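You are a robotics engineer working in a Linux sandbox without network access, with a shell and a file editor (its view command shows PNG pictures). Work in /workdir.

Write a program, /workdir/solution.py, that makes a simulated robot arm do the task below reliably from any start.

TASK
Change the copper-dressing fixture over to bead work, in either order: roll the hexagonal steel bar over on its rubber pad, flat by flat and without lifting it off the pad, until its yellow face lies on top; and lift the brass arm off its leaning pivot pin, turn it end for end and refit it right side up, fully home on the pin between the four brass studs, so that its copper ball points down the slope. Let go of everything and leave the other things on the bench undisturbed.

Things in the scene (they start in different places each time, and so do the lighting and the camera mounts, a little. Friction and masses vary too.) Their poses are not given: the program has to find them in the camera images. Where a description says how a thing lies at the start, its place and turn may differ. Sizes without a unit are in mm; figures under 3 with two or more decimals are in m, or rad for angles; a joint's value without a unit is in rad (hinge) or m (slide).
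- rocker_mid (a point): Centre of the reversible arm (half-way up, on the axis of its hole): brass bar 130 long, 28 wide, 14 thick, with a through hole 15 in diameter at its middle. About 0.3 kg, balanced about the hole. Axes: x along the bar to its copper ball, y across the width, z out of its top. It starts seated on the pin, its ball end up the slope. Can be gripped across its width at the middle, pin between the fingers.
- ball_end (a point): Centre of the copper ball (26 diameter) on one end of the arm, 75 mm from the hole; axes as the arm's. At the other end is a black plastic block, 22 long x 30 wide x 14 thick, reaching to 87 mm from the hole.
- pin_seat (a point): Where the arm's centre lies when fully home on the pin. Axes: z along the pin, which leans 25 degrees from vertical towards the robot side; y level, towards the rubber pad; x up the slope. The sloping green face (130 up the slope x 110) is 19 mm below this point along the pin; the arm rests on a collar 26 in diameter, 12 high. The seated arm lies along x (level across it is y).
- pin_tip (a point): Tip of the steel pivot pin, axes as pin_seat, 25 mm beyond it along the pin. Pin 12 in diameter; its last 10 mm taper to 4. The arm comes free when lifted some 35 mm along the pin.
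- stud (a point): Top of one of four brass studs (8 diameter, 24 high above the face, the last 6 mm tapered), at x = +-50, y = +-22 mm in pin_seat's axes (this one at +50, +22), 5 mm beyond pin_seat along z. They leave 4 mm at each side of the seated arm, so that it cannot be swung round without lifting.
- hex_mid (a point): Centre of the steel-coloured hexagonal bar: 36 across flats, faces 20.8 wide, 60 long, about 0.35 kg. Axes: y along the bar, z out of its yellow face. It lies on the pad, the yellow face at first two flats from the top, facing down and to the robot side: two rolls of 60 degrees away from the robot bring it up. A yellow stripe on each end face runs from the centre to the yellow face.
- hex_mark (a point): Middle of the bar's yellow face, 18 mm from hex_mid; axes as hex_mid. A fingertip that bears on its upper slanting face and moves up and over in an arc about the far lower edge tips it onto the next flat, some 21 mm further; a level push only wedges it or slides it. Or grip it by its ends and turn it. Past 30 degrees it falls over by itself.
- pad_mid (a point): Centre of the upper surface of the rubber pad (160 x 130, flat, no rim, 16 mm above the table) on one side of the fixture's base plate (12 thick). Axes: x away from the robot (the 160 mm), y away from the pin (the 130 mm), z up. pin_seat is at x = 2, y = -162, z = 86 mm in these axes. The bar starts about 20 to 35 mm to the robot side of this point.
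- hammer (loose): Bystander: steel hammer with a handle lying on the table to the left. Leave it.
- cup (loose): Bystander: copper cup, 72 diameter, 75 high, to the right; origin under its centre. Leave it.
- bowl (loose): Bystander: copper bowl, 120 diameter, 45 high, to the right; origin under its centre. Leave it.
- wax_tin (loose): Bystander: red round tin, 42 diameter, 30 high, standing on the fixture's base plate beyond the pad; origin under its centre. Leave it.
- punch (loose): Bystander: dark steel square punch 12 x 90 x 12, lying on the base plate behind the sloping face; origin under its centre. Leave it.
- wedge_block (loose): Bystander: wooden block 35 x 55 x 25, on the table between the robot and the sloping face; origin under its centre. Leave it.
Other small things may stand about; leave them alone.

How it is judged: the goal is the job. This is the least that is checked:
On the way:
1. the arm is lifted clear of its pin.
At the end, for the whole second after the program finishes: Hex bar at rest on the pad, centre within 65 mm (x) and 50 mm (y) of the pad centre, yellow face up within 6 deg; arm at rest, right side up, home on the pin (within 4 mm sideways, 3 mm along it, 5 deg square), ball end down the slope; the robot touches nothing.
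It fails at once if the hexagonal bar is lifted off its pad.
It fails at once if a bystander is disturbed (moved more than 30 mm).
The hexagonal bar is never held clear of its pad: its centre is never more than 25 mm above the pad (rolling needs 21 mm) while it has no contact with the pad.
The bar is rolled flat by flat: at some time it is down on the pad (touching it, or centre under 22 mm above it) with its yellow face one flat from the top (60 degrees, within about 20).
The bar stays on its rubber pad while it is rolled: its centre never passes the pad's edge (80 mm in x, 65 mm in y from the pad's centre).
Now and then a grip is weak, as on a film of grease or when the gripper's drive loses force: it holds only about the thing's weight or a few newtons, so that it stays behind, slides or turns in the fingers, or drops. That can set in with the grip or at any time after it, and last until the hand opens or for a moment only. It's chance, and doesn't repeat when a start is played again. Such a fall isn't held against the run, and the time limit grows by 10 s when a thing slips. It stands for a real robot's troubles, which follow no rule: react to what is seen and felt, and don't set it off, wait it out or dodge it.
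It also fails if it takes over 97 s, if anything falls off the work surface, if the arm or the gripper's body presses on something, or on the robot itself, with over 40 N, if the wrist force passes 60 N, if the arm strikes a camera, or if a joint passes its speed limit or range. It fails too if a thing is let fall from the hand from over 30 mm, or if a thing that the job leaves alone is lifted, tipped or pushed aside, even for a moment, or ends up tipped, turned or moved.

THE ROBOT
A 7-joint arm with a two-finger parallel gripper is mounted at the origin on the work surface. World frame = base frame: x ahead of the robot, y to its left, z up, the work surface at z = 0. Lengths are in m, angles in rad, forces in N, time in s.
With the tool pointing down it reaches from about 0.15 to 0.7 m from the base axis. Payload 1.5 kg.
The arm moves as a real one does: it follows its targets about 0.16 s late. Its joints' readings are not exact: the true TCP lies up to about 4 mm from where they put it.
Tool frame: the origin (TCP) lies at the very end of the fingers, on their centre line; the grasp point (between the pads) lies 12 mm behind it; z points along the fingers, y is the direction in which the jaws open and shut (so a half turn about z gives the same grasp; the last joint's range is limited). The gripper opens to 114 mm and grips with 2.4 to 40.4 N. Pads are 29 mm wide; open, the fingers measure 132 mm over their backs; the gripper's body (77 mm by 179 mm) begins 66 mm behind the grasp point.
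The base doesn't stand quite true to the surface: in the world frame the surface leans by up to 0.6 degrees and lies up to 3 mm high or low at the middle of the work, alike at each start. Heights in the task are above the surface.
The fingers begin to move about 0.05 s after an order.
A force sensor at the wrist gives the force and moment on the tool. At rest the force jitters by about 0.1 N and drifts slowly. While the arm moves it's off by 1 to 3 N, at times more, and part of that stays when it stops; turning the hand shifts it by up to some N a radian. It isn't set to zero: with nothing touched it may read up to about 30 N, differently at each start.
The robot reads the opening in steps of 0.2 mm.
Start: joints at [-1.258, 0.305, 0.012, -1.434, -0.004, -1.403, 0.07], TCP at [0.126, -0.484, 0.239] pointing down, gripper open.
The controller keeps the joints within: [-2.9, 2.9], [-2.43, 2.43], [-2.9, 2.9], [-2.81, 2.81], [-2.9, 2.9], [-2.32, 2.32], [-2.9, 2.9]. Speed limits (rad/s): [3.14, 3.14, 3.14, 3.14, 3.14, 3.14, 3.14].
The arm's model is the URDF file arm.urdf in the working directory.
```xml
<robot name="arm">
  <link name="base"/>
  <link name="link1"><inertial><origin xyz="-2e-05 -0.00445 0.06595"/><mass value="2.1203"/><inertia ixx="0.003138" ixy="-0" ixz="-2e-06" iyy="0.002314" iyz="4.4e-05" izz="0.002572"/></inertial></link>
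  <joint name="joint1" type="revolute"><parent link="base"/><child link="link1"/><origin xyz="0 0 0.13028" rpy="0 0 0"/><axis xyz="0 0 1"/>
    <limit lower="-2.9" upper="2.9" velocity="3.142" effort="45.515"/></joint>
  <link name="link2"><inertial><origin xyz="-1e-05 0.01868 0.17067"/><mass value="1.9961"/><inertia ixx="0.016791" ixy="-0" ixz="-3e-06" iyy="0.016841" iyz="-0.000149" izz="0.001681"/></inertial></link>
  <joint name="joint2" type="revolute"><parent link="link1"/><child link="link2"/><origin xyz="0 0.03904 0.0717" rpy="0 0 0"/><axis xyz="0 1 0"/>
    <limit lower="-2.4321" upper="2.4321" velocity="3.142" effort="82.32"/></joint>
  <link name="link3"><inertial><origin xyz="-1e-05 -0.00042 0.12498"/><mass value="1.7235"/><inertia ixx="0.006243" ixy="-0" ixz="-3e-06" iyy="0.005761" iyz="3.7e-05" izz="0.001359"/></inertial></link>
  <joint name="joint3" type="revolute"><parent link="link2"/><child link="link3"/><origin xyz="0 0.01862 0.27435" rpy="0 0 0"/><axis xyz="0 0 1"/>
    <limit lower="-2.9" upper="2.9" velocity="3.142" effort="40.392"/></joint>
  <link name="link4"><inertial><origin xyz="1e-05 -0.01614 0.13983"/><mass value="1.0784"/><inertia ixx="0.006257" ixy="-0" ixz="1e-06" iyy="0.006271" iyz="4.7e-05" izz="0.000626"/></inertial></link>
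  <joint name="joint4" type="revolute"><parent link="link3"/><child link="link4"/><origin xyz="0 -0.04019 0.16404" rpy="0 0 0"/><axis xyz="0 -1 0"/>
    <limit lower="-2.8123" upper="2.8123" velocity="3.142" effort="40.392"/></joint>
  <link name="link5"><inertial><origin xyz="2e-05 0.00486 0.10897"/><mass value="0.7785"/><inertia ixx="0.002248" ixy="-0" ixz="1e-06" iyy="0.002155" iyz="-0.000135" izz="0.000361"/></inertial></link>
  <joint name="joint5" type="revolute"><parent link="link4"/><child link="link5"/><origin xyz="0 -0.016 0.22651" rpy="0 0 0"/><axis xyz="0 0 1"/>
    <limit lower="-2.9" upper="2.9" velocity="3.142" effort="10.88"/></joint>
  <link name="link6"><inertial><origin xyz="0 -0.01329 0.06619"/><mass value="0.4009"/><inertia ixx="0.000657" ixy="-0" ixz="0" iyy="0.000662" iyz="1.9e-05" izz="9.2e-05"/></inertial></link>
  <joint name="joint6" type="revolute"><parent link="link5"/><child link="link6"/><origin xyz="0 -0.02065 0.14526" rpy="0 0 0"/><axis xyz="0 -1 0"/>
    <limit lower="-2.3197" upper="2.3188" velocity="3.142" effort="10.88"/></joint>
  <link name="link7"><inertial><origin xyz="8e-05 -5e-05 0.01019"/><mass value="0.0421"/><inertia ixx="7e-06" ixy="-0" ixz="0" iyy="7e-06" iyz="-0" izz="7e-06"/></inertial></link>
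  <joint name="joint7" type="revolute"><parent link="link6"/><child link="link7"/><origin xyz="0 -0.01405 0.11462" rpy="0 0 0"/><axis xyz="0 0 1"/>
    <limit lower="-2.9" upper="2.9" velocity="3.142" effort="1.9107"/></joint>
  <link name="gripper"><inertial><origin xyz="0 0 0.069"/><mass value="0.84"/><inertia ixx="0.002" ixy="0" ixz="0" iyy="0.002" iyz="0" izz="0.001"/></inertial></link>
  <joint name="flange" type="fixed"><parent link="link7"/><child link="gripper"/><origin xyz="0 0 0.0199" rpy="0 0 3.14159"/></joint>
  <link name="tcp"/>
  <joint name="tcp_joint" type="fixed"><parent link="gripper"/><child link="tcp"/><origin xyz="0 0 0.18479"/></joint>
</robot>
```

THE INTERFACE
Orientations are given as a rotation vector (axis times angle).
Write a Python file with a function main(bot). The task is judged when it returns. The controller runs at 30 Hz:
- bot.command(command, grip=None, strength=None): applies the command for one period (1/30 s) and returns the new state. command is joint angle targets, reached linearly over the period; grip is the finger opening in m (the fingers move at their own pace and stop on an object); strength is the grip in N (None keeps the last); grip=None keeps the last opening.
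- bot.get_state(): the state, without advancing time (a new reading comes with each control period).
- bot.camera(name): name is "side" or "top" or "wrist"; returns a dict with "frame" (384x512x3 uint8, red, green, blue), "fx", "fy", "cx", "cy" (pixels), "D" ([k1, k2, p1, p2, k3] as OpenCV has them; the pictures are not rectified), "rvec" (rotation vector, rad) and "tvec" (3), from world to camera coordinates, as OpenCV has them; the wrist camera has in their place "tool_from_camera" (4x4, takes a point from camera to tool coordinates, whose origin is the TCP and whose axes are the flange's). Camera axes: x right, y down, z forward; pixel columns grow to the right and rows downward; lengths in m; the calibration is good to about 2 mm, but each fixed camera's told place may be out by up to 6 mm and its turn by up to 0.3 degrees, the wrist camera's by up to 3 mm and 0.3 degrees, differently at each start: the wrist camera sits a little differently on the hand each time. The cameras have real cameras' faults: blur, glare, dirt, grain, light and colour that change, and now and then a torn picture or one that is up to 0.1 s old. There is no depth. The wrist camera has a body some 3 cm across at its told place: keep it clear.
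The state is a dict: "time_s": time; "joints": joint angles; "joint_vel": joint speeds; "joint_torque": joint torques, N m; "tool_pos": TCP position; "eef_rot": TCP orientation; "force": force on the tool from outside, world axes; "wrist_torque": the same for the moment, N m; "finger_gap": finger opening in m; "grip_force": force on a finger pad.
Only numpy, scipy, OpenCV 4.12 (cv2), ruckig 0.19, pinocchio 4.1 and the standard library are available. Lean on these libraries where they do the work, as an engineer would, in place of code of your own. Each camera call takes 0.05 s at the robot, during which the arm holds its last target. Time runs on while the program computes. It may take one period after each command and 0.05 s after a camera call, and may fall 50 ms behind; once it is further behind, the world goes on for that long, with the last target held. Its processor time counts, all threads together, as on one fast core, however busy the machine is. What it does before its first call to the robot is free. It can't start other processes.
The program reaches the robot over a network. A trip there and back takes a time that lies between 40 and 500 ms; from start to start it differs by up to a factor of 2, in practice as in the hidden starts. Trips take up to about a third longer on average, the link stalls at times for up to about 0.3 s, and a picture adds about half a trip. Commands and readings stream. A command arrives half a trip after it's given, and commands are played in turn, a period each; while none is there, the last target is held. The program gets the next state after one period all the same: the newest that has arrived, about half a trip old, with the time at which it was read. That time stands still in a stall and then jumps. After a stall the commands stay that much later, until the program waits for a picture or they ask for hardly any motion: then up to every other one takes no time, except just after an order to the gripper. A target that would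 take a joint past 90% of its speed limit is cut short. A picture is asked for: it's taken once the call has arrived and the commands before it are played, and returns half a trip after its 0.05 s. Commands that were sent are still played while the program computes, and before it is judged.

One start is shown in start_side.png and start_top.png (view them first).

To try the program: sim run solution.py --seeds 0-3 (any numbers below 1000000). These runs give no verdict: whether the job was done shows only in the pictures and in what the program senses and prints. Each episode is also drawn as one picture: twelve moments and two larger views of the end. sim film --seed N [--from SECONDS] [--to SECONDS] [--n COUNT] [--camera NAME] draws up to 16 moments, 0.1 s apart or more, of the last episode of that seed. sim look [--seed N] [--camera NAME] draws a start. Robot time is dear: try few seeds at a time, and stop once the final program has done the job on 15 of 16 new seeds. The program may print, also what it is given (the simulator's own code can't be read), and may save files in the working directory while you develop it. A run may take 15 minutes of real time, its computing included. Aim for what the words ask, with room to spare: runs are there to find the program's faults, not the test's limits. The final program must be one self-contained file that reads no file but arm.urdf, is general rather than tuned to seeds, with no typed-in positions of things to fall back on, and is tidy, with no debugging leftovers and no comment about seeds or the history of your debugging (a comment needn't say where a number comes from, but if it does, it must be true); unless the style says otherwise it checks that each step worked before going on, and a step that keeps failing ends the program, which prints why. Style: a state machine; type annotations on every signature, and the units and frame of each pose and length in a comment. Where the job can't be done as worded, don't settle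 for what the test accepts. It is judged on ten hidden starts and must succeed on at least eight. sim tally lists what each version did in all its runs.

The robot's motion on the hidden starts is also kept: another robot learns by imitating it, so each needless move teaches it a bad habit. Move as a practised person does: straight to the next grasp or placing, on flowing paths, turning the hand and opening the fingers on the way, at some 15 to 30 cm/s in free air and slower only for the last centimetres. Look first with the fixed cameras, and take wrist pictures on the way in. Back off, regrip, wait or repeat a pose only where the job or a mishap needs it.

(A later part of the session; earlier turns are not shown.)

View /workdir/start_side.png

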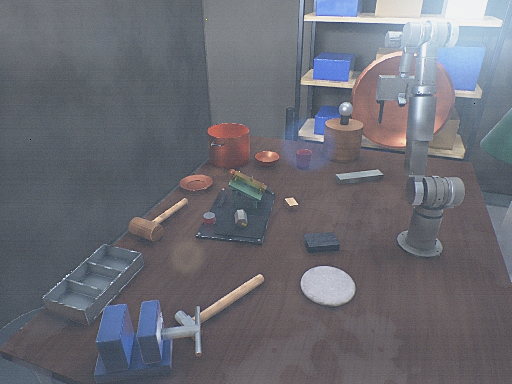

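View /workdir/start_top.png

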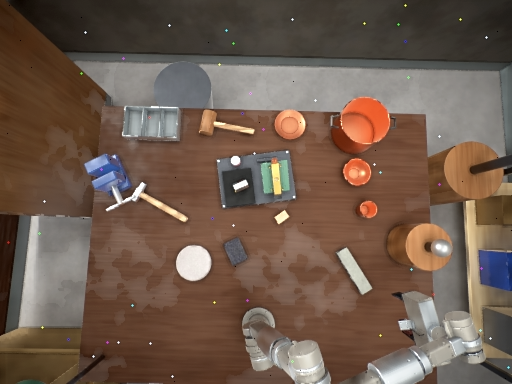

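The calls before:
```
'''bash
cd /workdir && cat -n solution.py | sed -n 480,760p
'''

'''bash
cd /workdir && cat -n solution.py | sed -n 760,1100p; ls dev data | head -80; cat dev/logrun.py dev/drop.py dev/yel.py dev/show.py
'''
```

```text
   480	
   481	
   482	def find_loose_arm(view: View, pad: Array) -> Fit:
   483	    """Arm pose in world when it has fallen on or beside the fixture (pad pose in world)."""
   484	    def template(grid: Array, yaw: float) -> Array:
   485	        return patch(grid, yaw, -0.065, 0.065, 0.014)
   486	
   487	    guesses = []
   488	    for height in (0.0, 0.03, 0.06, 0.09):  # m above the pad
   489	        rough = match_on_plane(view, pad @ pose((-0.08, -0.15, height)), (0.16, 0.16), 0.004,
   490	                               np.array([[0.5], [0.5], [-1]]), template, 0.08, np.radians(np.arange(0, 180, 6)))
   491	        guesses += [rough.pose @ about_z(end) @ pose((0, 0, -0.007), (0, pitch, 0))
   492	                    for end in (0, np.pi) for pitch in (-0.5, 0, 0.5)]
   493	    rough = fit_arm(view, guesses, (0.008, 0.004, 0.015, 0.05, 0.15, 0.06))
   494	    return fit_arm(view, [rough.pose], LOOSE_SPREAD)
   495	
   496	
   497	def find_arm_on_pin(view: View, seat: Array, expected: float) -> Fit:
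   498	    """Arm pose in world, if it is on the pin: at about an expected angle (rad), or failing that at any."""
   499	    def resting(angle: float) -> list[Array]:
   500	        """Poses in world in which it can rest at an angle (rad): on the collar, or aslant on the studs."""
   501	        aslant = np.degrees(np.arcsin(abs(np.sin(angle))))
   502	        heights = [0.0] * int(aslant < 5 or aslant > 40) + [0.012] * int(3 < aslant < 50)  # m along the pin
   503	        return [seat @ pose((-0.001, 0, height), (0, 0, angle)) for height in heights]
   504	
   505	    fit = fit_arm(view, resting(expected), (0.0012, 0.001, 0.0007, 0.005, 0.005, 0.04))
   506	    if fit.quality > SURE_FIT:
   507	        return fit
   508	    guesses = [guess for angle in np.radians(np.arange(0, 360, 10)) for guess in resting(angle)
   509	               if looks_like_arm(view, guess)]
   510	    return max(fit, fit_arm(view, guesses, (0.0012, 0.0012, 0.0015, 0.03, 0.03, 0.08)), key=lambda fit: fit.quality)
   511	
   512	
   513	# ---------------------------------------------------------------------------- motion
   514	
   515	PERIOD = 1 / 30  # s
   516	JOINT_LIMITS = np.array([2.9, 2.43, 2.9, 2.81, 2.9, 2.32, 2.9]) - 0.12  # rad, with a margin
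   517	JOINT_SPEEDS = np.array([1.1, 1.1, 1.3, 1.3, 1.6, 1.6, 2.0])  # rad/s
   518	JOINT_DRAG = np.array([2.0, 1.8, 2.3, 3.5, 1.2, 1.5, 1.2]) * 1e-3  # rad that friction holds a joint back
   519	FREE_SPEED = 0.28  # m/s
   520	NEAR_SPEED = 0.12  # m/s
   521	SEATING_SPEED = 0.035  # m/s
   522	SHOULDER = np.array([0.0, 0.0, 0.202])  # m, world
   523	WRIST = np.array([0.0, 0.0, -0.319])  # m, tool
   524	
   525	
   526	class Kinematics:
   527	    def __init__(self) -> None:
   528	        self.model = pin.buildModelFromUrdf("arm.urdf")
   529	        self.data = self.model.createData()
   530	        self.tcp = self.model.getFrameId("tcp")
   531	
   532	    def forward(self, joints: Array) -> Array:
   533	        """Tool pose in world for joint angles (rad)."""
   534	        pin.framesForwardKinematics(self.model, self.data, joints)
   535	        return self.data.oMf[self.tcp].homogeneous
   536	
   537	    def jacobian(self, joints: Array) -> Array:
   538	        return pin.computeFrameJacobian(self.model, self.data, joints, self.tcp, pin.LOCAL_WORLD_ALIGNED)
   539	
   540	    def error(self, joints: Array, tool: Array) -> Array:
   541	        """Shift (m) and turn (rad), in world, from where joint angles (rad) put the tool to a pose."""
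   542	        now = self.forward(joints)
   543	        return np.r_[tool[:3, 3] - now[:3, 3], pin.log3(tool[:3, :3] @ now[:3, :3].T)]
   544	
   545	    def inverse(self, tool: Array, near: Array) -> Array:
   546	        """The joint angles (rad) closest to some others that give a tool pose in world."""
   547	        joints = near.copy()
   548	        for _ in range(40):
   549	            error = self.error(joints, tool)
   550	            if np.abs(error).max() < 1e-5:
   551	                return joints
   552	            jacobian = self.jacobian(joints)
   553	            step = jacobian.T @ np.linalg.solve(jacobian @ jacobian.T + 1e-5 * np.eye(6), error)
   554	            joints += step * min(1.0, 0.3 / np.abs(step).max())
   555	        raise Failure(f"the hand cannot reach {tool[:3, 3].round(3)}")
   556	
   557	    def trace(self, poses: Array, start: Array, goal: Array) -> Array:
   558	        """The shortest run of joint angles (rad) from start to goal through tool poses in world.
   559	
   560	        The last joint's travel is free, so that it alone turns the hand about its axis.
   561	        """
   562	        run = np.linspace(start, goal, len(poses))
   563	        run[:, 6] = start[6] + np.cumsum([0] + [heading(inv(a) @ b) for a, b in zip(poses, poses[1:])])
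   564	        run[:, 6] += np.linspace(0, goal[6] - run[-1, 6], len(poses))
   565	        for _ in range(30):
   566	            errors = np.array([self.error(joints, tool) for joints, tool in zip(run[1:-1], poses[1:-1])])
   567	            left, sizes, right = np.linalg.svd([self.jacobian(joints) for joints in run[1:-1]])
   568	            step = np.einsum("nij,ni,nki,nk->nj", right[:, :6], sizes / (sizes ** 2 + 1e-5), left, errors)
   569	            run[1:-1] += step * min(1.0, 0.3 / np.abs(step).max())
   570	            swivel = right[:, 6, :6]
   571	            coupling = -np.einsum("nj,nj->n", swivel[1:], swivel[:-1])
   572	            stiffness = np.diag(2.002 * (swivel ** 2).sum(1)) + np.diag(coupling, 1) + np.diag(coupling, -1)
   573	            slide = np.linalg.solve(stiffness, (swivel * np.diff(run[:, :6], 2, axis=0)).sum(1))
   574	            if max(np.abs(step).max(), np.abs(slide).max()) < 0.005:
   575	                break
   576	            run[1:-1] += right[:, 6] * slide[:, None] * min(0.7, 0.2 / np.abs(slide).max())
   577	        if np.abs(np.diff(run[:, :6], axis=0)).max() > 0.25:  # goal lies on another branch: give it up
   578	            for i in range(1, len(run)):
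   579	                run[i] = self.inverse(poses[i], run[i - 1])
   580	        return run
   581	
   582	    def posture(self, tool: Array, roll: float, turn: float = 0.0) -> Array | None:
   583	        """Relaxed, elbow-up joint angles (rad) for a tool pose in world, if there are any.
   584	
   585	        The last joint comes out near roll (rad), with room left to go on by a turn (rad).
   586	        """
   587	        rest = np.array([np.arctan2(tool[1, 3], tool[0, 3]), 0.5, 0, -1.6, 0, -0.8, 0])
   588	        twist = heading(inv(self.forward(rest)) @ tool)
   589	        rest[6] = twist + 2 * np.pi * round((roll - twist) / (2 * np.pi))
   590	        high = np.minimum(JOINT_LIMITS, (9, 9, 1.4, 9, 1.4, 9, 9))
   591	        low = -high
   592	        low[6], high[6], high[3] = low[6] - min(turn, 0), high[6] - max(turn, 0), -0.2
   593	        if low[6] > high[6]:
   594	            return None
   595	        weights = np.array([1.0, 0, 1.0, 0, 2, 0, 0])
   596	        result = minimize(
   597	            lambda joints: (weights @ (joints - rest) ** 2 / 2, weights * (joints - rest)),
   598	            np.clip(rest, low, high), jac=True, method="SLSQP", bounds=Bounds(low, high),
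   599	            constraints={"type": "eq", "fun": lambda joints: self.error(joints, tool),
   600	                         "jac": lambda joints: -self.jacobian(joints)}, options={"maxiter": 60})
   601	        return result.x if np.abs(self.error(result.x, tool)).max() < 1e-3 else None
   602	
   603	
   604	class Robot:
   605	    """Streams smooth paths to the controller and keeps its newest readings."""
   606	
   607	    def __init__(self, bot: Any, kinematics: Kinematics) -> None:
   608	        self.bot = bot
   609	        self.kinematics = kinematics
   610	        self.state = bot.get_state()
   611	        self.joints = np.array(self.state["joints"])  # rad, the last target
   612	        self.opening = self.gap  # m, the last order to the fingers
   613	        self.strength = 20.0  # N
   614	        self.bias = np.array(self.state["force"])  # N, world
   615	
   616	    @property
   617	    def target(self) -> Array:
   618	        """Commanded tool pose in world."""
   619	        return self.kinematics.forward(self.joints)
   620	
   621	    @property
   622	    def tool(self) -> Array:
   623	        """Measured tool pose in world."""
   624	        return self.kinematics.forward(np.array(self.state["joints"]))
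   625	
   626	    @property
   627	    def gap(self) -> float:
   628	        """Measured finger opening (m)."""
   629	        return float(self.state["finger_gap"])
   630	
   631	    @property
   632	    def force(self) -> Array:
   633	        """Force on the tool (N, world) that has come on since the last picture."""
   634	        return np.array(self.state["force"]) - self.bias
   635	
   636	    def send(self, joints: Array) -> None:
   637	        lead = JOINT_DRAG * np.tanh((joints - self.joints) / PERIOD / 0.03)
   638	        self.joints = joints
   639	        self.state = self.bot.command(joints + lead, grip=self.opening, strength=self.strength)
   640	
   641	    def hold(self, until: Callable[[], bool], timeout: float) -> bool:
   642	        """Stand still until a condition holds; False if it still doesn't after a timeout (s)."""
   643	        for _ in range(round(timeout / PERIOD)):
   644	            if until():
   645	                return True
   646	            self.send(self.joints)
   647	        return until()
   648	
   649	    def catch_up(self) -> None:
   650	        """Let the arm, which runs late, finish the move it was given."""
   651	        for _ in range(6):
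   652	            self.send(self.joints)
   653	
   654	    def picture(self, camera: str) -> dict[str, Any]:
   655	        """Take a picture as the arm comes to rest, and zero the force reading."""
   656	        self.hold(lambda: np.abs(self.state["joints"] - self.joints).max() < 0.006, 0.5)
   657	        shot = self.bot.camera(camera)
   658	        self.state = self.bot.get_state()
   659	        self.bias = np.array(self.state["force"])
   660	        return shot
   661	
   662	    def grip(self, width: float, strength: float) -> bool:
   663	        """Close with a strength (N); True if the fingers stop on a thing of the given width (m)."""
   664	        self.opening, self.strength = width - 0.012, strength
   665	        self.hold(lambda: self.state["grip_force"] > 0.6 * strength or self.gap < width - 0.008, 1.0)
   666	        return abs(self.gap - width) < 0.004
   667	
   668	    def release(self, opening: float) -> None:
   669	        """Open to an opening (m), and wait until the fingers have let go."""
   670	        free = min(self.gap + 0.003, opening - 0.001)
   671	        self.opening = opening
   672	        if not self.hold(lambda: self.gap > free, 2.0):
   673	            raise Failure("the fingers do not open")
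   674	
   675	    def follow(self, path: Path, speed: float, goal: Array | None = None, turn_rate: float = 1.2,
   676	               stop: Callable[[], bool] = lambda: False,
   677	               offset: Callable[[], Array] = lambda: np.zeros(3)) -> bool:
   678	        """Move along a path at up to a speed (m/s) and, in tilting, a turn rate (rad/s).
   679	
   680	        goal is the posture (rad) to end in, if the elbow is to move on the way. offset gives a
   681	        running correction (m, world). Returns False if the move was cut short because stop held.
   682	        """
   683	        progress = np.linspace(0, 1, 41)
   684	        poses = np.array([path(s) for s in progress])
   685	        goal = self.kinematics.inverse(poses[-1], self.joints if goal is None else goal)
   686	        if (np.abs(goal) > JOINT_LIMITS + 0.06).any():
   687	            relaxed = self.kinematics.posture(poses[-1], goal[6])
   688	            goal = goal if relaxed is None else relaxed
   689	        postures = self.kinematics.trace(poses, self.joints, goal)
   690	        if (np.abs(postures) > JOINT_LIMITS + 0.1).any():
   691	            raise Failure("a move would take a joint out of its range")
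   692	        # Time each stretch would take at full pace; ruckig rounds off the start and the stop.
   693	        paces = np.c_[norm(np.diff(poses[:, :3, 3], axis=0), axis=1) / speed,
   694	                      norm(np.diff(poses[:, :3, 2], axis=0), axis=1) / turn_rate,
   695	                      np.abs(np.diff(postures, axis=0)) / JOINT_SPEEDS]
   696	        clock = np.r_[0, np.cumsum(norm(paces, ord=3, axis=1) + 1e-6)]
   697	        timing = PchipInterpolator(clock, np.c_[progress, postures])
   698	        planner, wish, step = ruckig.Ruckig(1, PERIOD), ruckig.InputParameter(1), ruckig.OutputParameter(1)
   699	        wish.current_position, wish.target_position = [0.0], [clock[-1]]
   700	        wish.max_velocity, wish.max_acceleration, wish.max_jerk = [1.0], [3.0], [15.0]
   701	        completed, result = True, ruckig.Result.Working
   702	        while result == ruckig.Result.Working:
   703	            if completed and stop():
   704	                completed = False
   705	                wish.control_interface = ruckig.ControlInterface.Velocity
   706	                wish.max_acceleration, wish.max_jerk = [8.0], [120.0]
   707	            result = planner.update(wish, step)
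   708	            step.pass_to_input(wish)
   709	            s, *near = timing(np.clip(step.new_position[0], 0, clock[-1]))
   710	            self.send(self.kinematics.inverse(pose(offset()) @ path(s), np.array(near)))
   711	        return completed
   712	
   713	    def posture(self, tool: Array) -> Array | None:
   714	        """Relaxed joint angles (rad) for a tool pose in world, without winding the last joint round."""
   715	        return self.kinematics.posture(tool, self.joints[6])
   716	
   717	    def travel(self, tool: Array, speed: float, leave: Vector = (0, 0, 0), arrive: Vector = (0, 0, 0),
   718	               goal: Array | None = None) -> None:
   719	        """Move through free air to a tool pose in world, ending relaxed or in a goal posture (rad)."""
   720	        goal = self.posture(tool) if goal is None else goal
   721	        direct = curve(self.target, tool, leave, arrive)
   722	        twist = heading(inv(self.target) @ tool)
   723	        # Go the long way round if that is where the last joint is to end up.
   724	        laps = 0 if goal is None else round((goal[6] - self.joints[6] - twist) / (2 * np.pi))
   725	        if not self.follow(lambda s: direct(s) @ about_z(2 * np.pi * laps * ease(s)), speed, goal,
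   726	                           stop=lambda: norm(self.force) > 25):
   727	            raise Failure("the hand met something on its way")
   728	
   729	
   730	class Press:
   731	    """Admittance along one direction (unit, world) that keeps up a light push (N) against it."""
   732	
   733	    GAIN = 0.0005  # m/s for each N
   734	    TRAVEL = 0.004  # m, the most it gives either way
   735	
   736	    def __init__(self, robot: Robot, normal: Array) -> None:
   737	        self.robot, self.normal = robot, normal
   738	        self.push = 0.0  # N
   739	        self.height = -0.0005  # m along the normal
   740	
   741	    def __call__(self) -> Array:
   742	        excess = min(self.robot.force @ self.normal - self.push, 2.5)  # N; yielding fast would lift
   743	        self.height = float(np.clip(self.height + self.GAIN * excess * PERIOD, -self.TRAVEL, self.TRAVEL))
   744	        return self.height * self.normal
   745	
   746	
   747	# ---------------------------------------------------------------------------- planning the rolls
   748	
   749	BAR_OPENING = 0.084  # m
   750	BAR_DEPTH = -0.001  # m, of the fingertips past the bar's axis
   751	ROOMY_SPOT = pose((-0.030, 0.010, BAR_HALF))  # bar pose in pad that leaves room for both rolls
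   752	
   753	
   754	def bar_grasp(bar: Array, tilt: float) -> Array:
   755	    """Tool pose, in the bar pose's parent frame, on its ends and leaning away from the robot (rad)."""
   756	    return bar @ about_y(tilt) @ DOWN @ pose((0, 0, BAR_DEPTH))
   757	
   758	
   759	def tipped(angle: float) -> Array:
   760	    """Pose in bar of the bar tipped over its lower edge by an angle (rad, away from the robot)."""
```

```text
   760	    """Pose in bar of the bar tipped over its lower edge by an angle (rad, away from the robot)."""
   761	    edge = pose((np.copysign(BAR_SIDE / 2, angle), 0, -BAR_HALF))
   762	    return edge @ about_y(angle) @ inv(edge)
   763	
   764	
   765	@dataclass
   766	class Roll:
   767	    tilt: float  # rad, of the hand as it grips
   768	    start: Array  # bar pose in pad, to which it is first slid
   769	    flats: int  # +1 away from the robot, -1 towards it, 0 for a slide alone
   770	
   771	    @property
   772	    def end(self) -> Array:
   773	        """Bar pose in pad after the roll."""
   774	        return self.start @ pose((self.flats * BAR_SIDE, 0, 0))
   775	
   776	
   777	def comfortable_roll(kinematics: Kinematics, pad: Array, bar: Array, start: Array, flats: int,
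   778	                     lean: float) -> Roll | None:
   779	    """The most upright way of rolling that is clear and in easy reach, if there is one.
   780	
   781	    pad is a pose in world; bar, where it is gripped, and start, where it rolls from, are in pad.
   782	    Half-way through the roll the hand leans by at most lean (rad).
   783	    """
   784	    for middle in np.radians([0, 5, -5, 10, -10, -15, -20, -25, -30]):
   785	        if abs(middle) > lean:
   786	            break
   787	        tilt = middle - flats * FLAT / 2
   788	        tools = [bar_grasp(bar, tilt)] + [bar_grasp(start @ tipped(share * flats * FLAT), tilt)
   789	                                          for share in (0, 1, 0.25, 0.5, 0.75)]
   790	        reach = [norm(apply(pad @ tool, WRIST) - SHOULDER) for tool in tools]
   791	        if min(reach) < 0.28 or max(reach) > 0.78 or any(clearance(tool, BAR_OPENING) < 0.006 for tool in tools):
   792	            continue
   793	        postures = (kinematics.posture(pad @ tool, 0.0) for tool in tools[:2])
   794	        if all(joints is not None and norm(joints[[2, 4]]) < 0.9 for joints in postures):
   795	            return Roll(tilt, start, flats)
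   796	    return None
   797	
   798	
   799	def plan_roll(kinematics: Kinematics, pad: Array, bar: Array, flats: int) -> Roll:
   800	    """The next of a number of rolls, sliding the bar first only if it lacks room for them.
   801	
   802	    pad is a pose in world, bar a pose in pad.
   803	    """
   804	    direction = int(np.sign(flats))
   805	    # The farther off the pad, the more the hand must lean towards the robot to reach over it.
   806	    usual = np.radians(np.interp(norm(pad[:2, 3]), (0.60, 0.70), (11, 31)))
   807	    for lean in (usual, usual + np.radians(10)):
   808	        for share in (0, 0.25, 0.5, 0.75, 1):
   809	            start = blend(bar, ROOMY_SPOT, share)
   810	            x, y, _ = apply(start, np.array([flats * BAR_SIDE, 0, 0]))
   811	            if abs(x) > 0.050 or abs(y) > 0.036:
   812	                continue
   813	            roll = comfortable_roll(kinematics, pad, bar, start, direction, lean)
   814	            if roll and (abs(flats) == 1 or comfortable_roll(kinematics, pad, roll.end, roll.end, direction, lean)):
   815	                return roll
   816	    slide = comfortable_roll(kinematics, pad, bar, ROOMY_SPOT, 0, FLAT)
   817	    if slide is None:
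   818	        raise Failure("there is no room to grip the bar")
   819	    return slide
   820	
   821	
   822	# ---------------------------------------------------------------------------- the job
   823	
   824	ARM_OPENING = 0.050  # m
   825	ARM_DEPTH = 0.011  # m, of the fingertips past the arm's centre
   826	LOOSE_DEPTH = 0.003  # m, the same for an arm that may be lying on the table
   827	FREE_HEIGHT = 0.032  # m along the pin, at which the arm's underside is level with the pin's tip
   828	LIFT = 0.040  # m along the pin
   829	STANDOFF = 0.065  # m, from a grasp back along the fingers to where its picture is taken
   830	REVERSED = about_z(np.pi)  # the arm's goal pose in seat
   831	
   832	
   833	class Step(Enum):
   834	    SURVEY = auto()
   835	    APPROACH_BAR = auto()
   836	    INSPECT_BAR = auto()
   837	    ROLL_BAR = auto()
   838	    APPROACH_ARM = auto()
   839	    INSPECT_ARM = auto()
   840	    SEARCH_ARM = auto()
   841	    GRIP_ARM = auto()
   842	    CARRY_ARM = auto()
   843	    TURN_ARM = auto()
   844	    SIGHT_ARM = auto()
   845	    SEAT_ARM = auto()
   846	    LET_GO = auto()
   847	    DONE = auto()
   848	
   849	
   850	class Job:
   851	    """The state machine: each step acts, checks the outcome and names the next step."""
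   852	
   853	    MAX_VISITS = 10
   854	
   855	    def __init__(self, robot: Robot) -> None:
   856	        self.robot = robot
   857	        self.mount = np.eye(4)  # wrist camera's pose in tool
   858	        self.pad = np.eye(4)  # pose in world
   859	        self.bar = np.eye(4)  # pose in pad
   860	        self.arm = np.eye(4)  # pose in seat
   861	        self.held = np.eye(4)  # the gripped arm's pose in tool
   862	        self.flats = 2  # rolls away from the robot that bring the yellow face up
   863	        self.rolled = False  # whether the bar may have left its first flat
   864	        self.doubt = np.array([0.008, 0.025])  # m and rad, of the pad's place and yaw
   865	        self.turn = 0.0  # rad about the pin, that the gripped arm is to make
   866	        self.height = 0.0  # m along the pin, of the lifted arm above its seat
   867	
   868	    @property
   869	    def seat(self) -> Array:
   870	        """Pose in world."""
   871	        return self.pad @ SEAT
   872	
   873	    @property
   874	    def loose(self) -> bool:
   875	        """Whether the arm's hole is off the pin's axis."""
   876	        return bool(norm(self.arm[:2, 3]) > 0.006)
   877	
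   878	    def run(self) -> None:
   879	        visits = dict.fromkeys(Step, 0)
   880	        step = Step.SURVEY
   881	        while step is not Step.DONE:
   882	            visits[step] += 1
   883	            if visits[step] > self.MAX_VISITS:
   884	                raise Failure(f"{step.name} was tried {self.MAX_VISITS} times without getting on")
   885	            print(f"{self.robot.state['time_s']:5.1f} s  {step.name}")
   886	            step = getattr(self, step.name.lower())()
   887	
   888	    def look(self) -> View:
   889	        """Take a wrist picture in which the fixture shows, and place the fixture afresh by it."""
   890	        for _ in range(4):
   891	            shot = self.robot.picture("wrist")
   892	            tool = self.robot.tool
   893	            body = Box(tool, (-0.1, -0.2, -0.2), (0.008, 0.2, -0.078))  # what fills the picture's foot
   894	            view = View(shot, tool @ self.mount, [body, *finger_boxes(tool, self.robot.gap)])
   895	            fit = refit_fixture(view, self.pad, self.seat @ self.arm, *self.doubt)
   896	            print("  fixture", round(fit.quality, 2), show(inv(self.seat) @ fit.pose @ SEAT))
   897	            if fit.quality > GOOD_FIT:
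   898	                self.pad, self.doubt = fit.pose, np.array([0.002, 0.008])
   899	                return view
   900	            if self.doubt[0] < 0.004:  # little of it is in view, but its place is known well enough
   901	                return view
   902	        raise Failure("the wrist camera does not find the fixture")
   903	
   904	    def survey(self) -> Step:
   905	        """Find the fixture and the bar from above, and the wrist camera's mount by the fingers."""
   906	        shot = self.robot.picture("top")
   907	        view = View(shot, inv(pose(shot["tvec"], shot["rvec"])))
   908	        fixture = find_fixture(view)
   909	        bar = find_bar(view, fixture.pose)
   910	        shot = self.robot.picture("wrist")
   911	        told = np.array(shot["tool_from_camera"])
   912	        fingers = fit_shape(View(shot, np.eye(4)), placed(inv(told), finger_shape(self.robot.gap)),
   913	                            np.eye(4), (0.0017,) * 3 + (0.003,) * 3)
   914	        print("  top", round(fixture.quality, 2), round(bar.quality, 2), round(fingers.quality, 2), show(fixture.pose), show(inv(fixture.pose) @ bar.pose), show(fingers.pose))
   915	        if min(fixture.quality, bar.quality, fingers.quality) < 0.45:
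   916	            return Step.SURVEY
   917	        self.pad, self.bar = fixture.pose, inv(fixture.pose) @ bar.pose
   918	        self.mount = told @ inv(fingers.pose)
   919	        return Step.APPROACH_BAR
   920	
   921	    def approach_bar(self) -> Step:
   922	        roll = plan_roll(self.robot.kinematics, self.pad, self.bar, self.flats)
   923	        tool = self.pad @ bar_grasp(self.bar, roll.tilt) @ pose((0, 0, -STANDOFF))
   924	        self.robot.opening = BAR_OPENING
   925	        self.robot.travel(tool, FREE_SPEED, arrive=(0, 0, 0.20), goal=self.robot.kinematics.posture(tool, 0.0))
   926	        return Step.INSPECT_BAR
   927	
   928	    def measure_bar(self, view: View) -> bool:
   929	        """Update where the bar lies and where its yellow face is; False if the picture doesn't show it."""
   930	        fit = fit_shape(view, BAR_SHAPE, self.pad @ self.bar, (0.008, 0.004, 0.0005, 0, 0, 0.06))
   931	        print("  bar", round(fit.quality, 2), show(inv(self.pad) @ fit.pose), show(inv(self.pad @ self.bar) @ fit.pose))
   932	        if fit.quality < GOOD_FIT:
   933	            return False
   934	        bar = inv(self.pad) @ fit.pose
   935	        if self.rolled:
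   936	            shortfall = round(-(inv(self.bar) @ bar)[0, 3] / BAR_SIDE)
   937	            self.flats = yellow_face(view, fit.pose, self.flats + shortfall)
   938	        self.bar = bar
   939	        return True
   940	
   941	    def inspect_bar(self) -> Step:
   942	        if not self.measure_bar(self.look()):
   943	            return Step.INSPECT_BAR
   944	        return Step.ROLL_BAR if self.flats else Step.APPROACH_ARM
   945	
   946	    def roll_bar(self) -> Step:
   947	        """Grip the bar by its ends and tip it onto the next flat, bearing down lightly all the way."""
   948	        robot = self.robot
   949	        roll = plan_roll(robot.kinematics, self.pad, self.bar, self.flats)
   950	        grasp = self.pad @ bar_grasp(self.bar, roll.tilt)
   951	        print("  roll", round(np.degrees(roll.tilt)), show(inv(self.bar) @ roll.start), roll.flats)
   952	        away = norm(robot.target[:3, 3] - grasp[:3, 3])
   953	        robot.travel(grasp, NEAR_SPEED, arrive=-0.3 * away * grasp[:3, 2])
   954	        if not robot.grip(BAR_LENGTH, 35.0):
   955	            robot.release(BAR_OPENING)
   956	            return Step.INSPECT_BAR
   957	        press = Press(robot, self.pad[:3, 2])
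   958	
   959	        def sliding(s: float) -> Array:
   960	            return self.pad @ bar_grasp(blend(self.bar, roll.start, s), roll.tilt)
   961	
   962	        def rolling(s: float) -> Array:
   963	            return self.pad @ bar_grasp(roll.start @ tipped(s * roll.flats * FLAT), roll.tilt)
   964	
   965	        for path, push, needed in ((sliding, 3.0, not np.allclose(self.bar, roll.start)), (rolling, 5.0, roll.flats)):
   966	            press.push = push
   967	            if needed and not robot.follow(path, 0.05, robot.posture(path(1)), 0.65,
   968	                                           lambda: norm(robot.force) > 35, press):
   969	                break
   970	        robot.catch_up()
   971	        robot.hold(lambda: norm((robot.tool - robot.target)[:2, 3]) < 0.004, 0.8)
   972	        carried = inv(self.pad) @ robot.tool @ inv(bar_grasp(np.eye(4), roll.tilt + roll.flats * FLAT))
   973	        robot.release(BAR_OPENING)
   974	        self.bar = pose((*carried[:2, 3], BAR_HALF), (0, 0, heading(carried)))
   975	        self.flats -= roll.flats
   976	        self.rolled |= bool(roll.flats)
   977	        if self.flats:
   978	            tilt = plan_roll(robot.kinematics, self.pad, self.bar, self.flats).tilt
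   979	            robot.travel(self.pad @ bar_grasp(self.bar, tilt), NEAR_SPEED, (0, 0, 0.006), (0, 0, 0.006))
   980	        return Step.INSPECT_BAR
   981	
   982	    def plan_arm_grasp(self) -> tuple[Array, Array | None]:
   983	        """Choose the way round to grip and to turn the arm that asks least of the joints.
   984	
   985	        Returns the grasp (tool pose in arm) and the posture (rad) to take it in.
   986	        """
   987	        kinematics = self.robot.kinematics
   988	        above = self.seat @ pose((0, 0, LIFT), (0, 0, heading(self.arm)))  # arm pose in world
   989	        short = heading(inv(self.arm) @ REVERSED)
   990	        options = []
   991	        for side in (0, np.pi):
   992	            grasp = about_z(side) @ DOWN @ pose((0, 0, LOOSE_DEPTH if self.loose else ARM_DEPTH))
   993	            for turn in (short, short - np.copysign(2 * np.pi, short)):
   994	                joints = kinematics.posture(above @ grasp, turn / 2, -turn)
   995	                if joints is not None:
   996	                    options.append((norm(joints - self.robot.joints) + abs(turn), turn, grasp, joints))
   997	        if not options:
   998	            raise Failure("the wrist cannot turn the arm round")
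   999	        _, self.turn, grasp, joints = min(options, key=lambda option: option[0])
  1000	        return grasp, kinematics.posture(self.seat @ self.arm @ grasp, joints[6]) if self.loose else joints
  1001	
  1002	    def approach_arm(self) -> Step:
  1003	        grasp, joints = self.plan_arm_grasp()
  1004	        tool = self.seat @ self.arm @ grasp @ pose((0, 0, -STANDOFF))
  1005	        climb = max(1.6 * (0.13 - self.robot.target[2, 3]), 0)  # m, to get over the slope
  1006	        self.robot.travel(tool, FREE_SPEED, (0, 0, climb), -climb / 4 * tool[:3, 2], joints)
  1007	        self.robot.opening, self.doubt = ARM_OPENING, np.maximum(self.doubt, (0.003, 0.01))
  1008	        return Step.INSPECT_ARM
  1009	
  1010	    def inspect_arm(self) -> Step:
  1011	        """Measure how the arm lies; the job is done if it is home and the yellow face is still up."""
  1012	        for _ in range(2):
  1013	            view = self.look()
  1014	            fit = (fit_arm(view, [self.seat @ self.arm], LOOSE_SPREAD) if self.loose
  1015	                   else find_arm_on_pin(view, self.seat, heading(self.arm)))
  1016	            print("  arm", round(fit.quality, 2), show(inv(self.seat) @ fit.pose))
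  1017	            if fit.quality > (SURE_FIT if self.loose else 0.45):
  1018	                break
  1019	        else:
  1020	            return Step.SEARCH_ARM
  1021	        self.arm = inv(self.seat) @ fit.pose
  1022	        error = inv(REVERSED) @ self.arm
  1023	        if norm(error[:3, 3]) < 0.006 and norm(pin.log3(error[:3, :3])) < np.radians(4):
  1024	            self.measure_bar(view)
  1025	            return Step.APPROACH_BAR if self.flats else Step.DONE
  1026	        askew = inv(self.seat @ self.arm @ self.plan_arm_grasp()[0]) @ self.robot.target
  1027	        lined_up = norm(askew[:2, 3]) < 0.02 and abs(heading(askew)) < 0.2
  1028	        return Step.GRIP_ARM if lined_up else Step.APPROACH_ARM
  1029	
  1030	    def search_arm(self) -> Step:
  1031	        """The arm is not where it was expected: look over the fixture and the table before it."""
  1032	        self.robot.travel(self.pad @ pose((-0.06, -0.14, 0.27)) @ DOWN, FREE_SPEED, (0, 0, 0.08),
  1033	                          goal=self.robot.kinematics.posture(self.pad @ pose((-0.06, -0.14, 0.27)) @ DOWN, 0.0))
  1034	        view = self.look()
  1035	        fit = max(find_arm_on_pin(view, self.seat, heading(self.arm)), find_loose_arm(view, self.pad),
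  1036	                  key=lambda fit: fit.quality)
  1037	        print("  loose", round(fit.quality, 2), show(inv(self.pad) @ fit.pose))
  1038	        if fit.quality < SURE_FIT or (inv(self.pad) @ fit.pose)[2, 3] < -PAD_HEIGHT:
  1039	            raise Failure("the arm has fallen and is not to be seen lying flat side up near the fixture")
  1040	        self.arm = inv(self.seat) @ fit.pose
  1041	        return Step.APPROACH_ARM
  1042	
  1043	    def grip_arm(self) -> Step:
  1044	        robot = self.robot
  1045	        grasp, joints = self.plan_arm_grasp()
  1046	        tool = self.seat @ self.arm @ grasp
  1047	        robot.follow(curve(robot.target, tool, arrive=-0.02 * tool[:3, 2]),
  1048	                     SEATING_SPEED if self.loose else NEAR_SPEED, joints, stop=lambda: norm(robot.force) > 10)
  1049	        self.held = inv(robot.target) @ self.seat @ self.arm
  1050	        if not robot.grip(ARM_WIDTH, 20.0):
  1051	            return Step.LET_GO
  1052	        return Step.CARRY_ARM if self.loose else Step.TURN_ARM
  1053	
  1054	    def lost_arm(self) -> bool:
  1055	        return self.robot.gap < ARM_WIDTH - 0.004
  1056	
  1057	    def lower(self, path: Path) -> None:
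  1058	        """Take the arm down the pin, stopping early if it is lost or comes to bear on something."""
  1059	        self.robot.follow(path, SEATING_SPEED, stop=lambda: self.lost_arm() or self.robot.force @ self.seat[:3, 2] > 6)
  1060	        self.robot.catch_up()
  1061	
  1062	    def carry_arm(self) -> Step:
  1063	        """Bring an arm that had fallen back over the pin."""
  1064	        robot = self.robot
  1065	        above = pose((0, 0, LIFT + 0.015), (0, 0, heading(self.arm)))  # arm pose in seat
  1066	        tool = self.seat @ above @ inv(self.held)
  1067	        arc = curve(robot.target, tool, (0, 0, max(2 * (tool - robot.target)[2, 3], 0.08)), 0.05 * self.seat[:3, 2])
  1068	        if robot.follow(arc, NEAR_SPEED, robot.posture(tool), stop=self.lost_arm):
  1069	            self.arm = above
  1070	            return Step.TURN_ARM
  1071	        return Step.LET_GO
  1072	
  1073	    def turn_arm(self) -> Step:
  1074	        """Lift the arm off along the pin and turn it, keeping its hole over the pin's tip."""
  1075	        robot = self.robot
  1076	        start = self.arm
  1077	        self.height = max(LIFT, start[2, 3] + 0.008)
  1078	        square = pose((0, 0, start[2, 3]), (0, 0, np.pi - self.turn))  # in seat; the turn takes it to the goal
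  1079	        on_axis = norm(start[:2, 3]) < 0.004 and start[2, 2] > 0.995
  1080	        squaring = (0, 0.25) if on_axis else (0.25, 0.8)  # an arm that is askew has to come free first
  1081	
  1082	        def path(s: float) -> Array:
  1083	            rise = (self.height - start[2, 3]) * ease(s, 0, 0.45)
  1084	            arm = pose((0, 0, rise), (0, 0, self.turn * ease(s, 0.25, 1))) @ blend(start, square, ease(s, *squaring))
  1085	            return self.seat @ arm @ inv(self.held)
  1086	
  1087	        robot.follow(path, NEAR_SPEED, robot.joints - self.turn * np.eye(7)[6],
  1088	                     stop=lambda: self.lost_arm() or norm(robot.force) > 14)
  1089	        self.arm = inv(self.seat) @ robot.target @ self.held
  1090	        return Step.LET_GO if self.lost_arm() else Step.SIGHT_ARM
  1091	
  1092	    def sight_arm(self) -> Step:
  1093	        """Measure the hole against the pin, and whether the arm has shifted in the fingers."""
  1094	        robot = self.robot
  1095	        view = self.look()
  1096	        if self.lost_arm():
  1097	            return Step.LET_GO
  1098	        expected = robot.tool @ self.held
  1099	        fit = fit_arm(view, [expected], (0.002, 0.0005, 0.0003, 0, 0.004, 0.008))
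  1100	        print("  held", round(fit.quality, 2), show(inv(expected) @ fit.pose), show(inv(self.seat) @ fit.pose))
data:
g0_220063239.pkl
g1_220277841.pkl
g1_220280369.pkl
g1_220280602.pkl
g1_220282483.pkl
look_side_0.png
look_side_1.png
look_side_10.png
look_side_11.png
look_side_12.png
look_side_13.png
look_side_14.png
look_side_15.png
look_side_16.png
look_side_17.png
look_side_18.png
look_side_19.png
look_side_2.png
look_side_20.png
look_side_21.png
look_side_22.png
look_side_23.png
look_side_3.png
look_side_4.png
look_side_5.png
look_side_6.png
look_side_7.png
look_side_8.png
look_side_9.png
look_top_0.png
look_top_1.png
look_top_10.png
look_top_11.png
look_top_12.png
look_top_13.png
look_top_14.png
look_top_15.png
look_top_16.png
look_top_17.png
look_top_18.png
look_top_19.png
look_top_2.png
look_top_20.png
look_top_21.png
look_top_22.png
look_top_23.png
look_top_3.png
look_top_4.png
look_top_5.png
look_top_6.png
look_top_7.png
look_top_8.png
look_top_9.png
look_wrist_0.png
look_wrist_1.png
look_wrist_10.png
look_wrist_11.png
look_wrist_12.png
look_wrist_13.png
look_wrist_14.png
look_wrist_15.png
look_wrist_16.png
look_wrist_17.png
look_wrist_18.png
look_wrist_19.png
look_wrist_2.png
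look_wrist_20.png
look_wrist_21.png
look_wrist_22.png
look_wrist_23.png
look_wrist_24.png
look_wrist_25.png
look_wrist_26.png
look_wrist_27.png
look_wrist_28.png
look_wrist_29.png
look_wrist_3.png
look_wrist_30.png
look_wrist_31.png
import sys, types, pickle, time, numpy as np
mod=types.ModuleType('sol'); sys.modules['sol']=mod
exec(compile(open('solution.py').read(),'solution.py','exec'),mod.__dict__)
class Spy:
    def __init__(s,bot): s.bot=bot; s.log=[]; s.pics=[]
    def get_state(s): return s.bot.get_state()
    def command(s,q,grip=None,strength=None):
        st=s.bot.command(q,grip=grip,strength=strength); s.log.append((np.array(q),grip,st)); return st
    def camera(s,n):
        c=s.bot.camera(n); s.pics.append({**c,'name':n,'state':s.bot.get_state()}); return c
fits=[]
orig=mod.fit_shape
def spy_fit(view,shape,guess,spread,blockers=()):
    f=orig(view,shape,guess,spread,blockers)
    fits.append((len(SPY.pics)-1,view.from_world,view.blockers,shape,guess,spread,list(blockers),f.pose,f.quality)); return f
mod.fit_shape=spy_fit
def main(bot,wrap=lambda b:b):
    global SPY
    SPY=Spy(wrap(bot))
    try: mod.main(SPY)
    finally:
        b=lambda L:[(x.frame,x.low,x.high) for x in L]
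        name='data/r_%d.pkl'%(time.time()*1000%1e9); print(name)
        pickle.dump(dict(log=SPY.log,pics=SPY.pics,fits=[(f[0],f[1],b(f[2]),f[3],f[4],f[5],b(f[6]),f[7],f[8]) for f in fits]),open(name,'wb'))
exec(open('dev/logrun.py').read().replace('def main(','def main0('))
import os
PHI,DUR,GAP=map(float,open('dev/phi').read().split())
osurvey=mod.Job.survey
def survey(self):
    r=osurvey(self); self.flats=0; self.robot.opening=.05
    return mod.Step.APPROACH_ARM if r is mod.Step.APPROACH_BAR else r
mod.Job.survey=survey
class Drop:
    def __init__(s,b): s.b=b; s.q0=None; s.n=0; s.t=None; s.get_state=b.get_state; s.camera=b.camera
    def command(s,q,grip,strength):
        if s.q0 is None and grip<.02: s.q0=q[6]
        t=s.b.get_state()['time_s']
        if s.q0 is not None and s.t is None and abs(q[6]-s.q0)>PHI: s.t=t
        if s.t is not None and t<s.t+DUR: grip=GAP
        return s.b.command(q,grip=grip,strength=strength)
def main(bot): main0(bot,Drop)
from show import *
import re
np.set_printoptions(suppress=True,linewidth=200,precision=1)
fs=['data/r_224982801.pkl','data/r_225879063.pkl','data/r_225875889.pkl','data/r_225867162.pkl','data/r_225864586.pkl']+re.findall(r'data/r_\d+.pkl',open('/tmp/o').read())
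def ev(view,bar):
    spots = lattice((-0.005, 0, 0.005), np.linspace(-0.024, 0.024, 9), (BAR_HALF,)).reshape(-1, 3)
    halo=placed(bar,BAR_SHAPE*1.22)[:,0]; hp=view.project(halo); hull=cv2.convexHull(hp.astype(np.float32))
    edge=np.array([cv2.pointPolygonTest(hull,tuple(map(float,p)),True)<1.5 for p in hp])&view.sees(halo); hp=hp[edge]; out={}
    for k in (-1,0,1):
        face=bar@about_y(-k*FLAT); eye=apply(inv(face),view.eye)-(0,0,BAR_HALF); P=apply(face,spots); P=P[view.sees(P)]
        if eye[2]<.3*norm(eye) or len(P)<9: continue
        px=view.project(P); c=view.colours(px); b=view.colours(hp[norm(px[:,None]-hp,axis=2).argmin(1)])
        r,g,bl=c.T; raw=np.median((np.minimum(r,g)-bl-abs(r-g)/2)/(r+20))
        D=np.median(c-b,0); r,g,bl=D; y=(min(r,g)-bl-abs(r-g)/2)
        out[k]='%d:raw %.2f y %3.0f rel %.2f c%s b%s'%(k,raw,y,y/(abs(r)+30),np.median(c,0).astype(int),np.median(b,0).astype(int))
    return out
for f in fs:
    d=load(f); print(f); bar=None
    for i in range(3,len(d['pics'])):
        F=[x for x in d['fits'] if x[0]==i]; pad=F[0][7]@pose((0,.1,-.04)); B=[x for x in F if x[3].shape==BAR_SHAPE.shape]
        if B: bar=inv(pad)@B[0][7]
        v=View(d['pics'][i],inv(F[0][1]),[Box(*b) for b in F[0][2]]); print('  ',i,'B' if B else ' ',' | '.join(ev(v,pad@bar).values()))
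import sys,glob,pickle; sys.path[:0]=['.','dev']
from solution import *; from plot import *; from vis import draw
K=Kinematics()
def load(a): return pickle.load(open(sorted(glob.glob('data/r_*'))[int(a)] if len(a)<5 else a,'rb'))
def pics(d,k=1):
    out=[]
    for i,c in enumerate(d['pics']):
        im=cv2.resize(c['frame'][...,::-1].copy(),None,fx=k,fy=k,interpolation=cv2.INTER_CUBIC); txt='%.1f '%c['state']['time_s']
        for f in d['fits']:
            if f[0]!=i: continue
            v=View(c,inv(f[1]),[Box(*b) for b in f[2]]); E=placed(f[7],f[3]); txt+=' %.2f'%f[8]
            for a,b in v.project(E[v.shows(E,[Box(*b) for b in f[6]]),:2]):
                a,b=a+.3*(b-a),a+.7*(b-a); P=lambda a:tuple((((a+.5)*k-.5)*16).astype(int).tolist())
                cv2.line(im,P(a),P(b),(255,0,255),1,cv2.LINE_AA,4)
        cv2.putText(im,txt,(5,int(375*k)),0,.6,(0,255,0),2); out.append(im)
    return out
def tile(ims,n):
    ims=ims+[0*ims[0]]*(-len(ims)%n); return np.vstack([np.hstack(ims[i:i+n]) for i in range(0,len(ims),n)])
def curves(d):
    L=d['log']; t=[s['time_s'] for q,g,s in L]; F=np.array([s['force'] for q,g,s in L])
    return [plot(t,F-F[0],'F',h=260),plot(t,[(K.forward(q)[2,3]*1e3,s['tool_pos'][2]*1e3) for q,g,s in L],'z',h=160),plot(t,[(s['finger_gap']*1e3,s['grip_force']) for q,g,s in L],'gap',h=130),plot(t,[s['joint_vel'] for q,g,s in L],'qd',h=130)]
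if __name__=="__main__":
    ds=[load(a) for a in sys.argv[1:]]
    cv2.imwrite('pics/z.png',tile(sum([pics(d)[2:] for d in ds],[]),3 if len(ds)==1 else 4)); cv2.imwrite('pics/c.png',np.vstack(sum([curves(d) for d in ds],[])))
```

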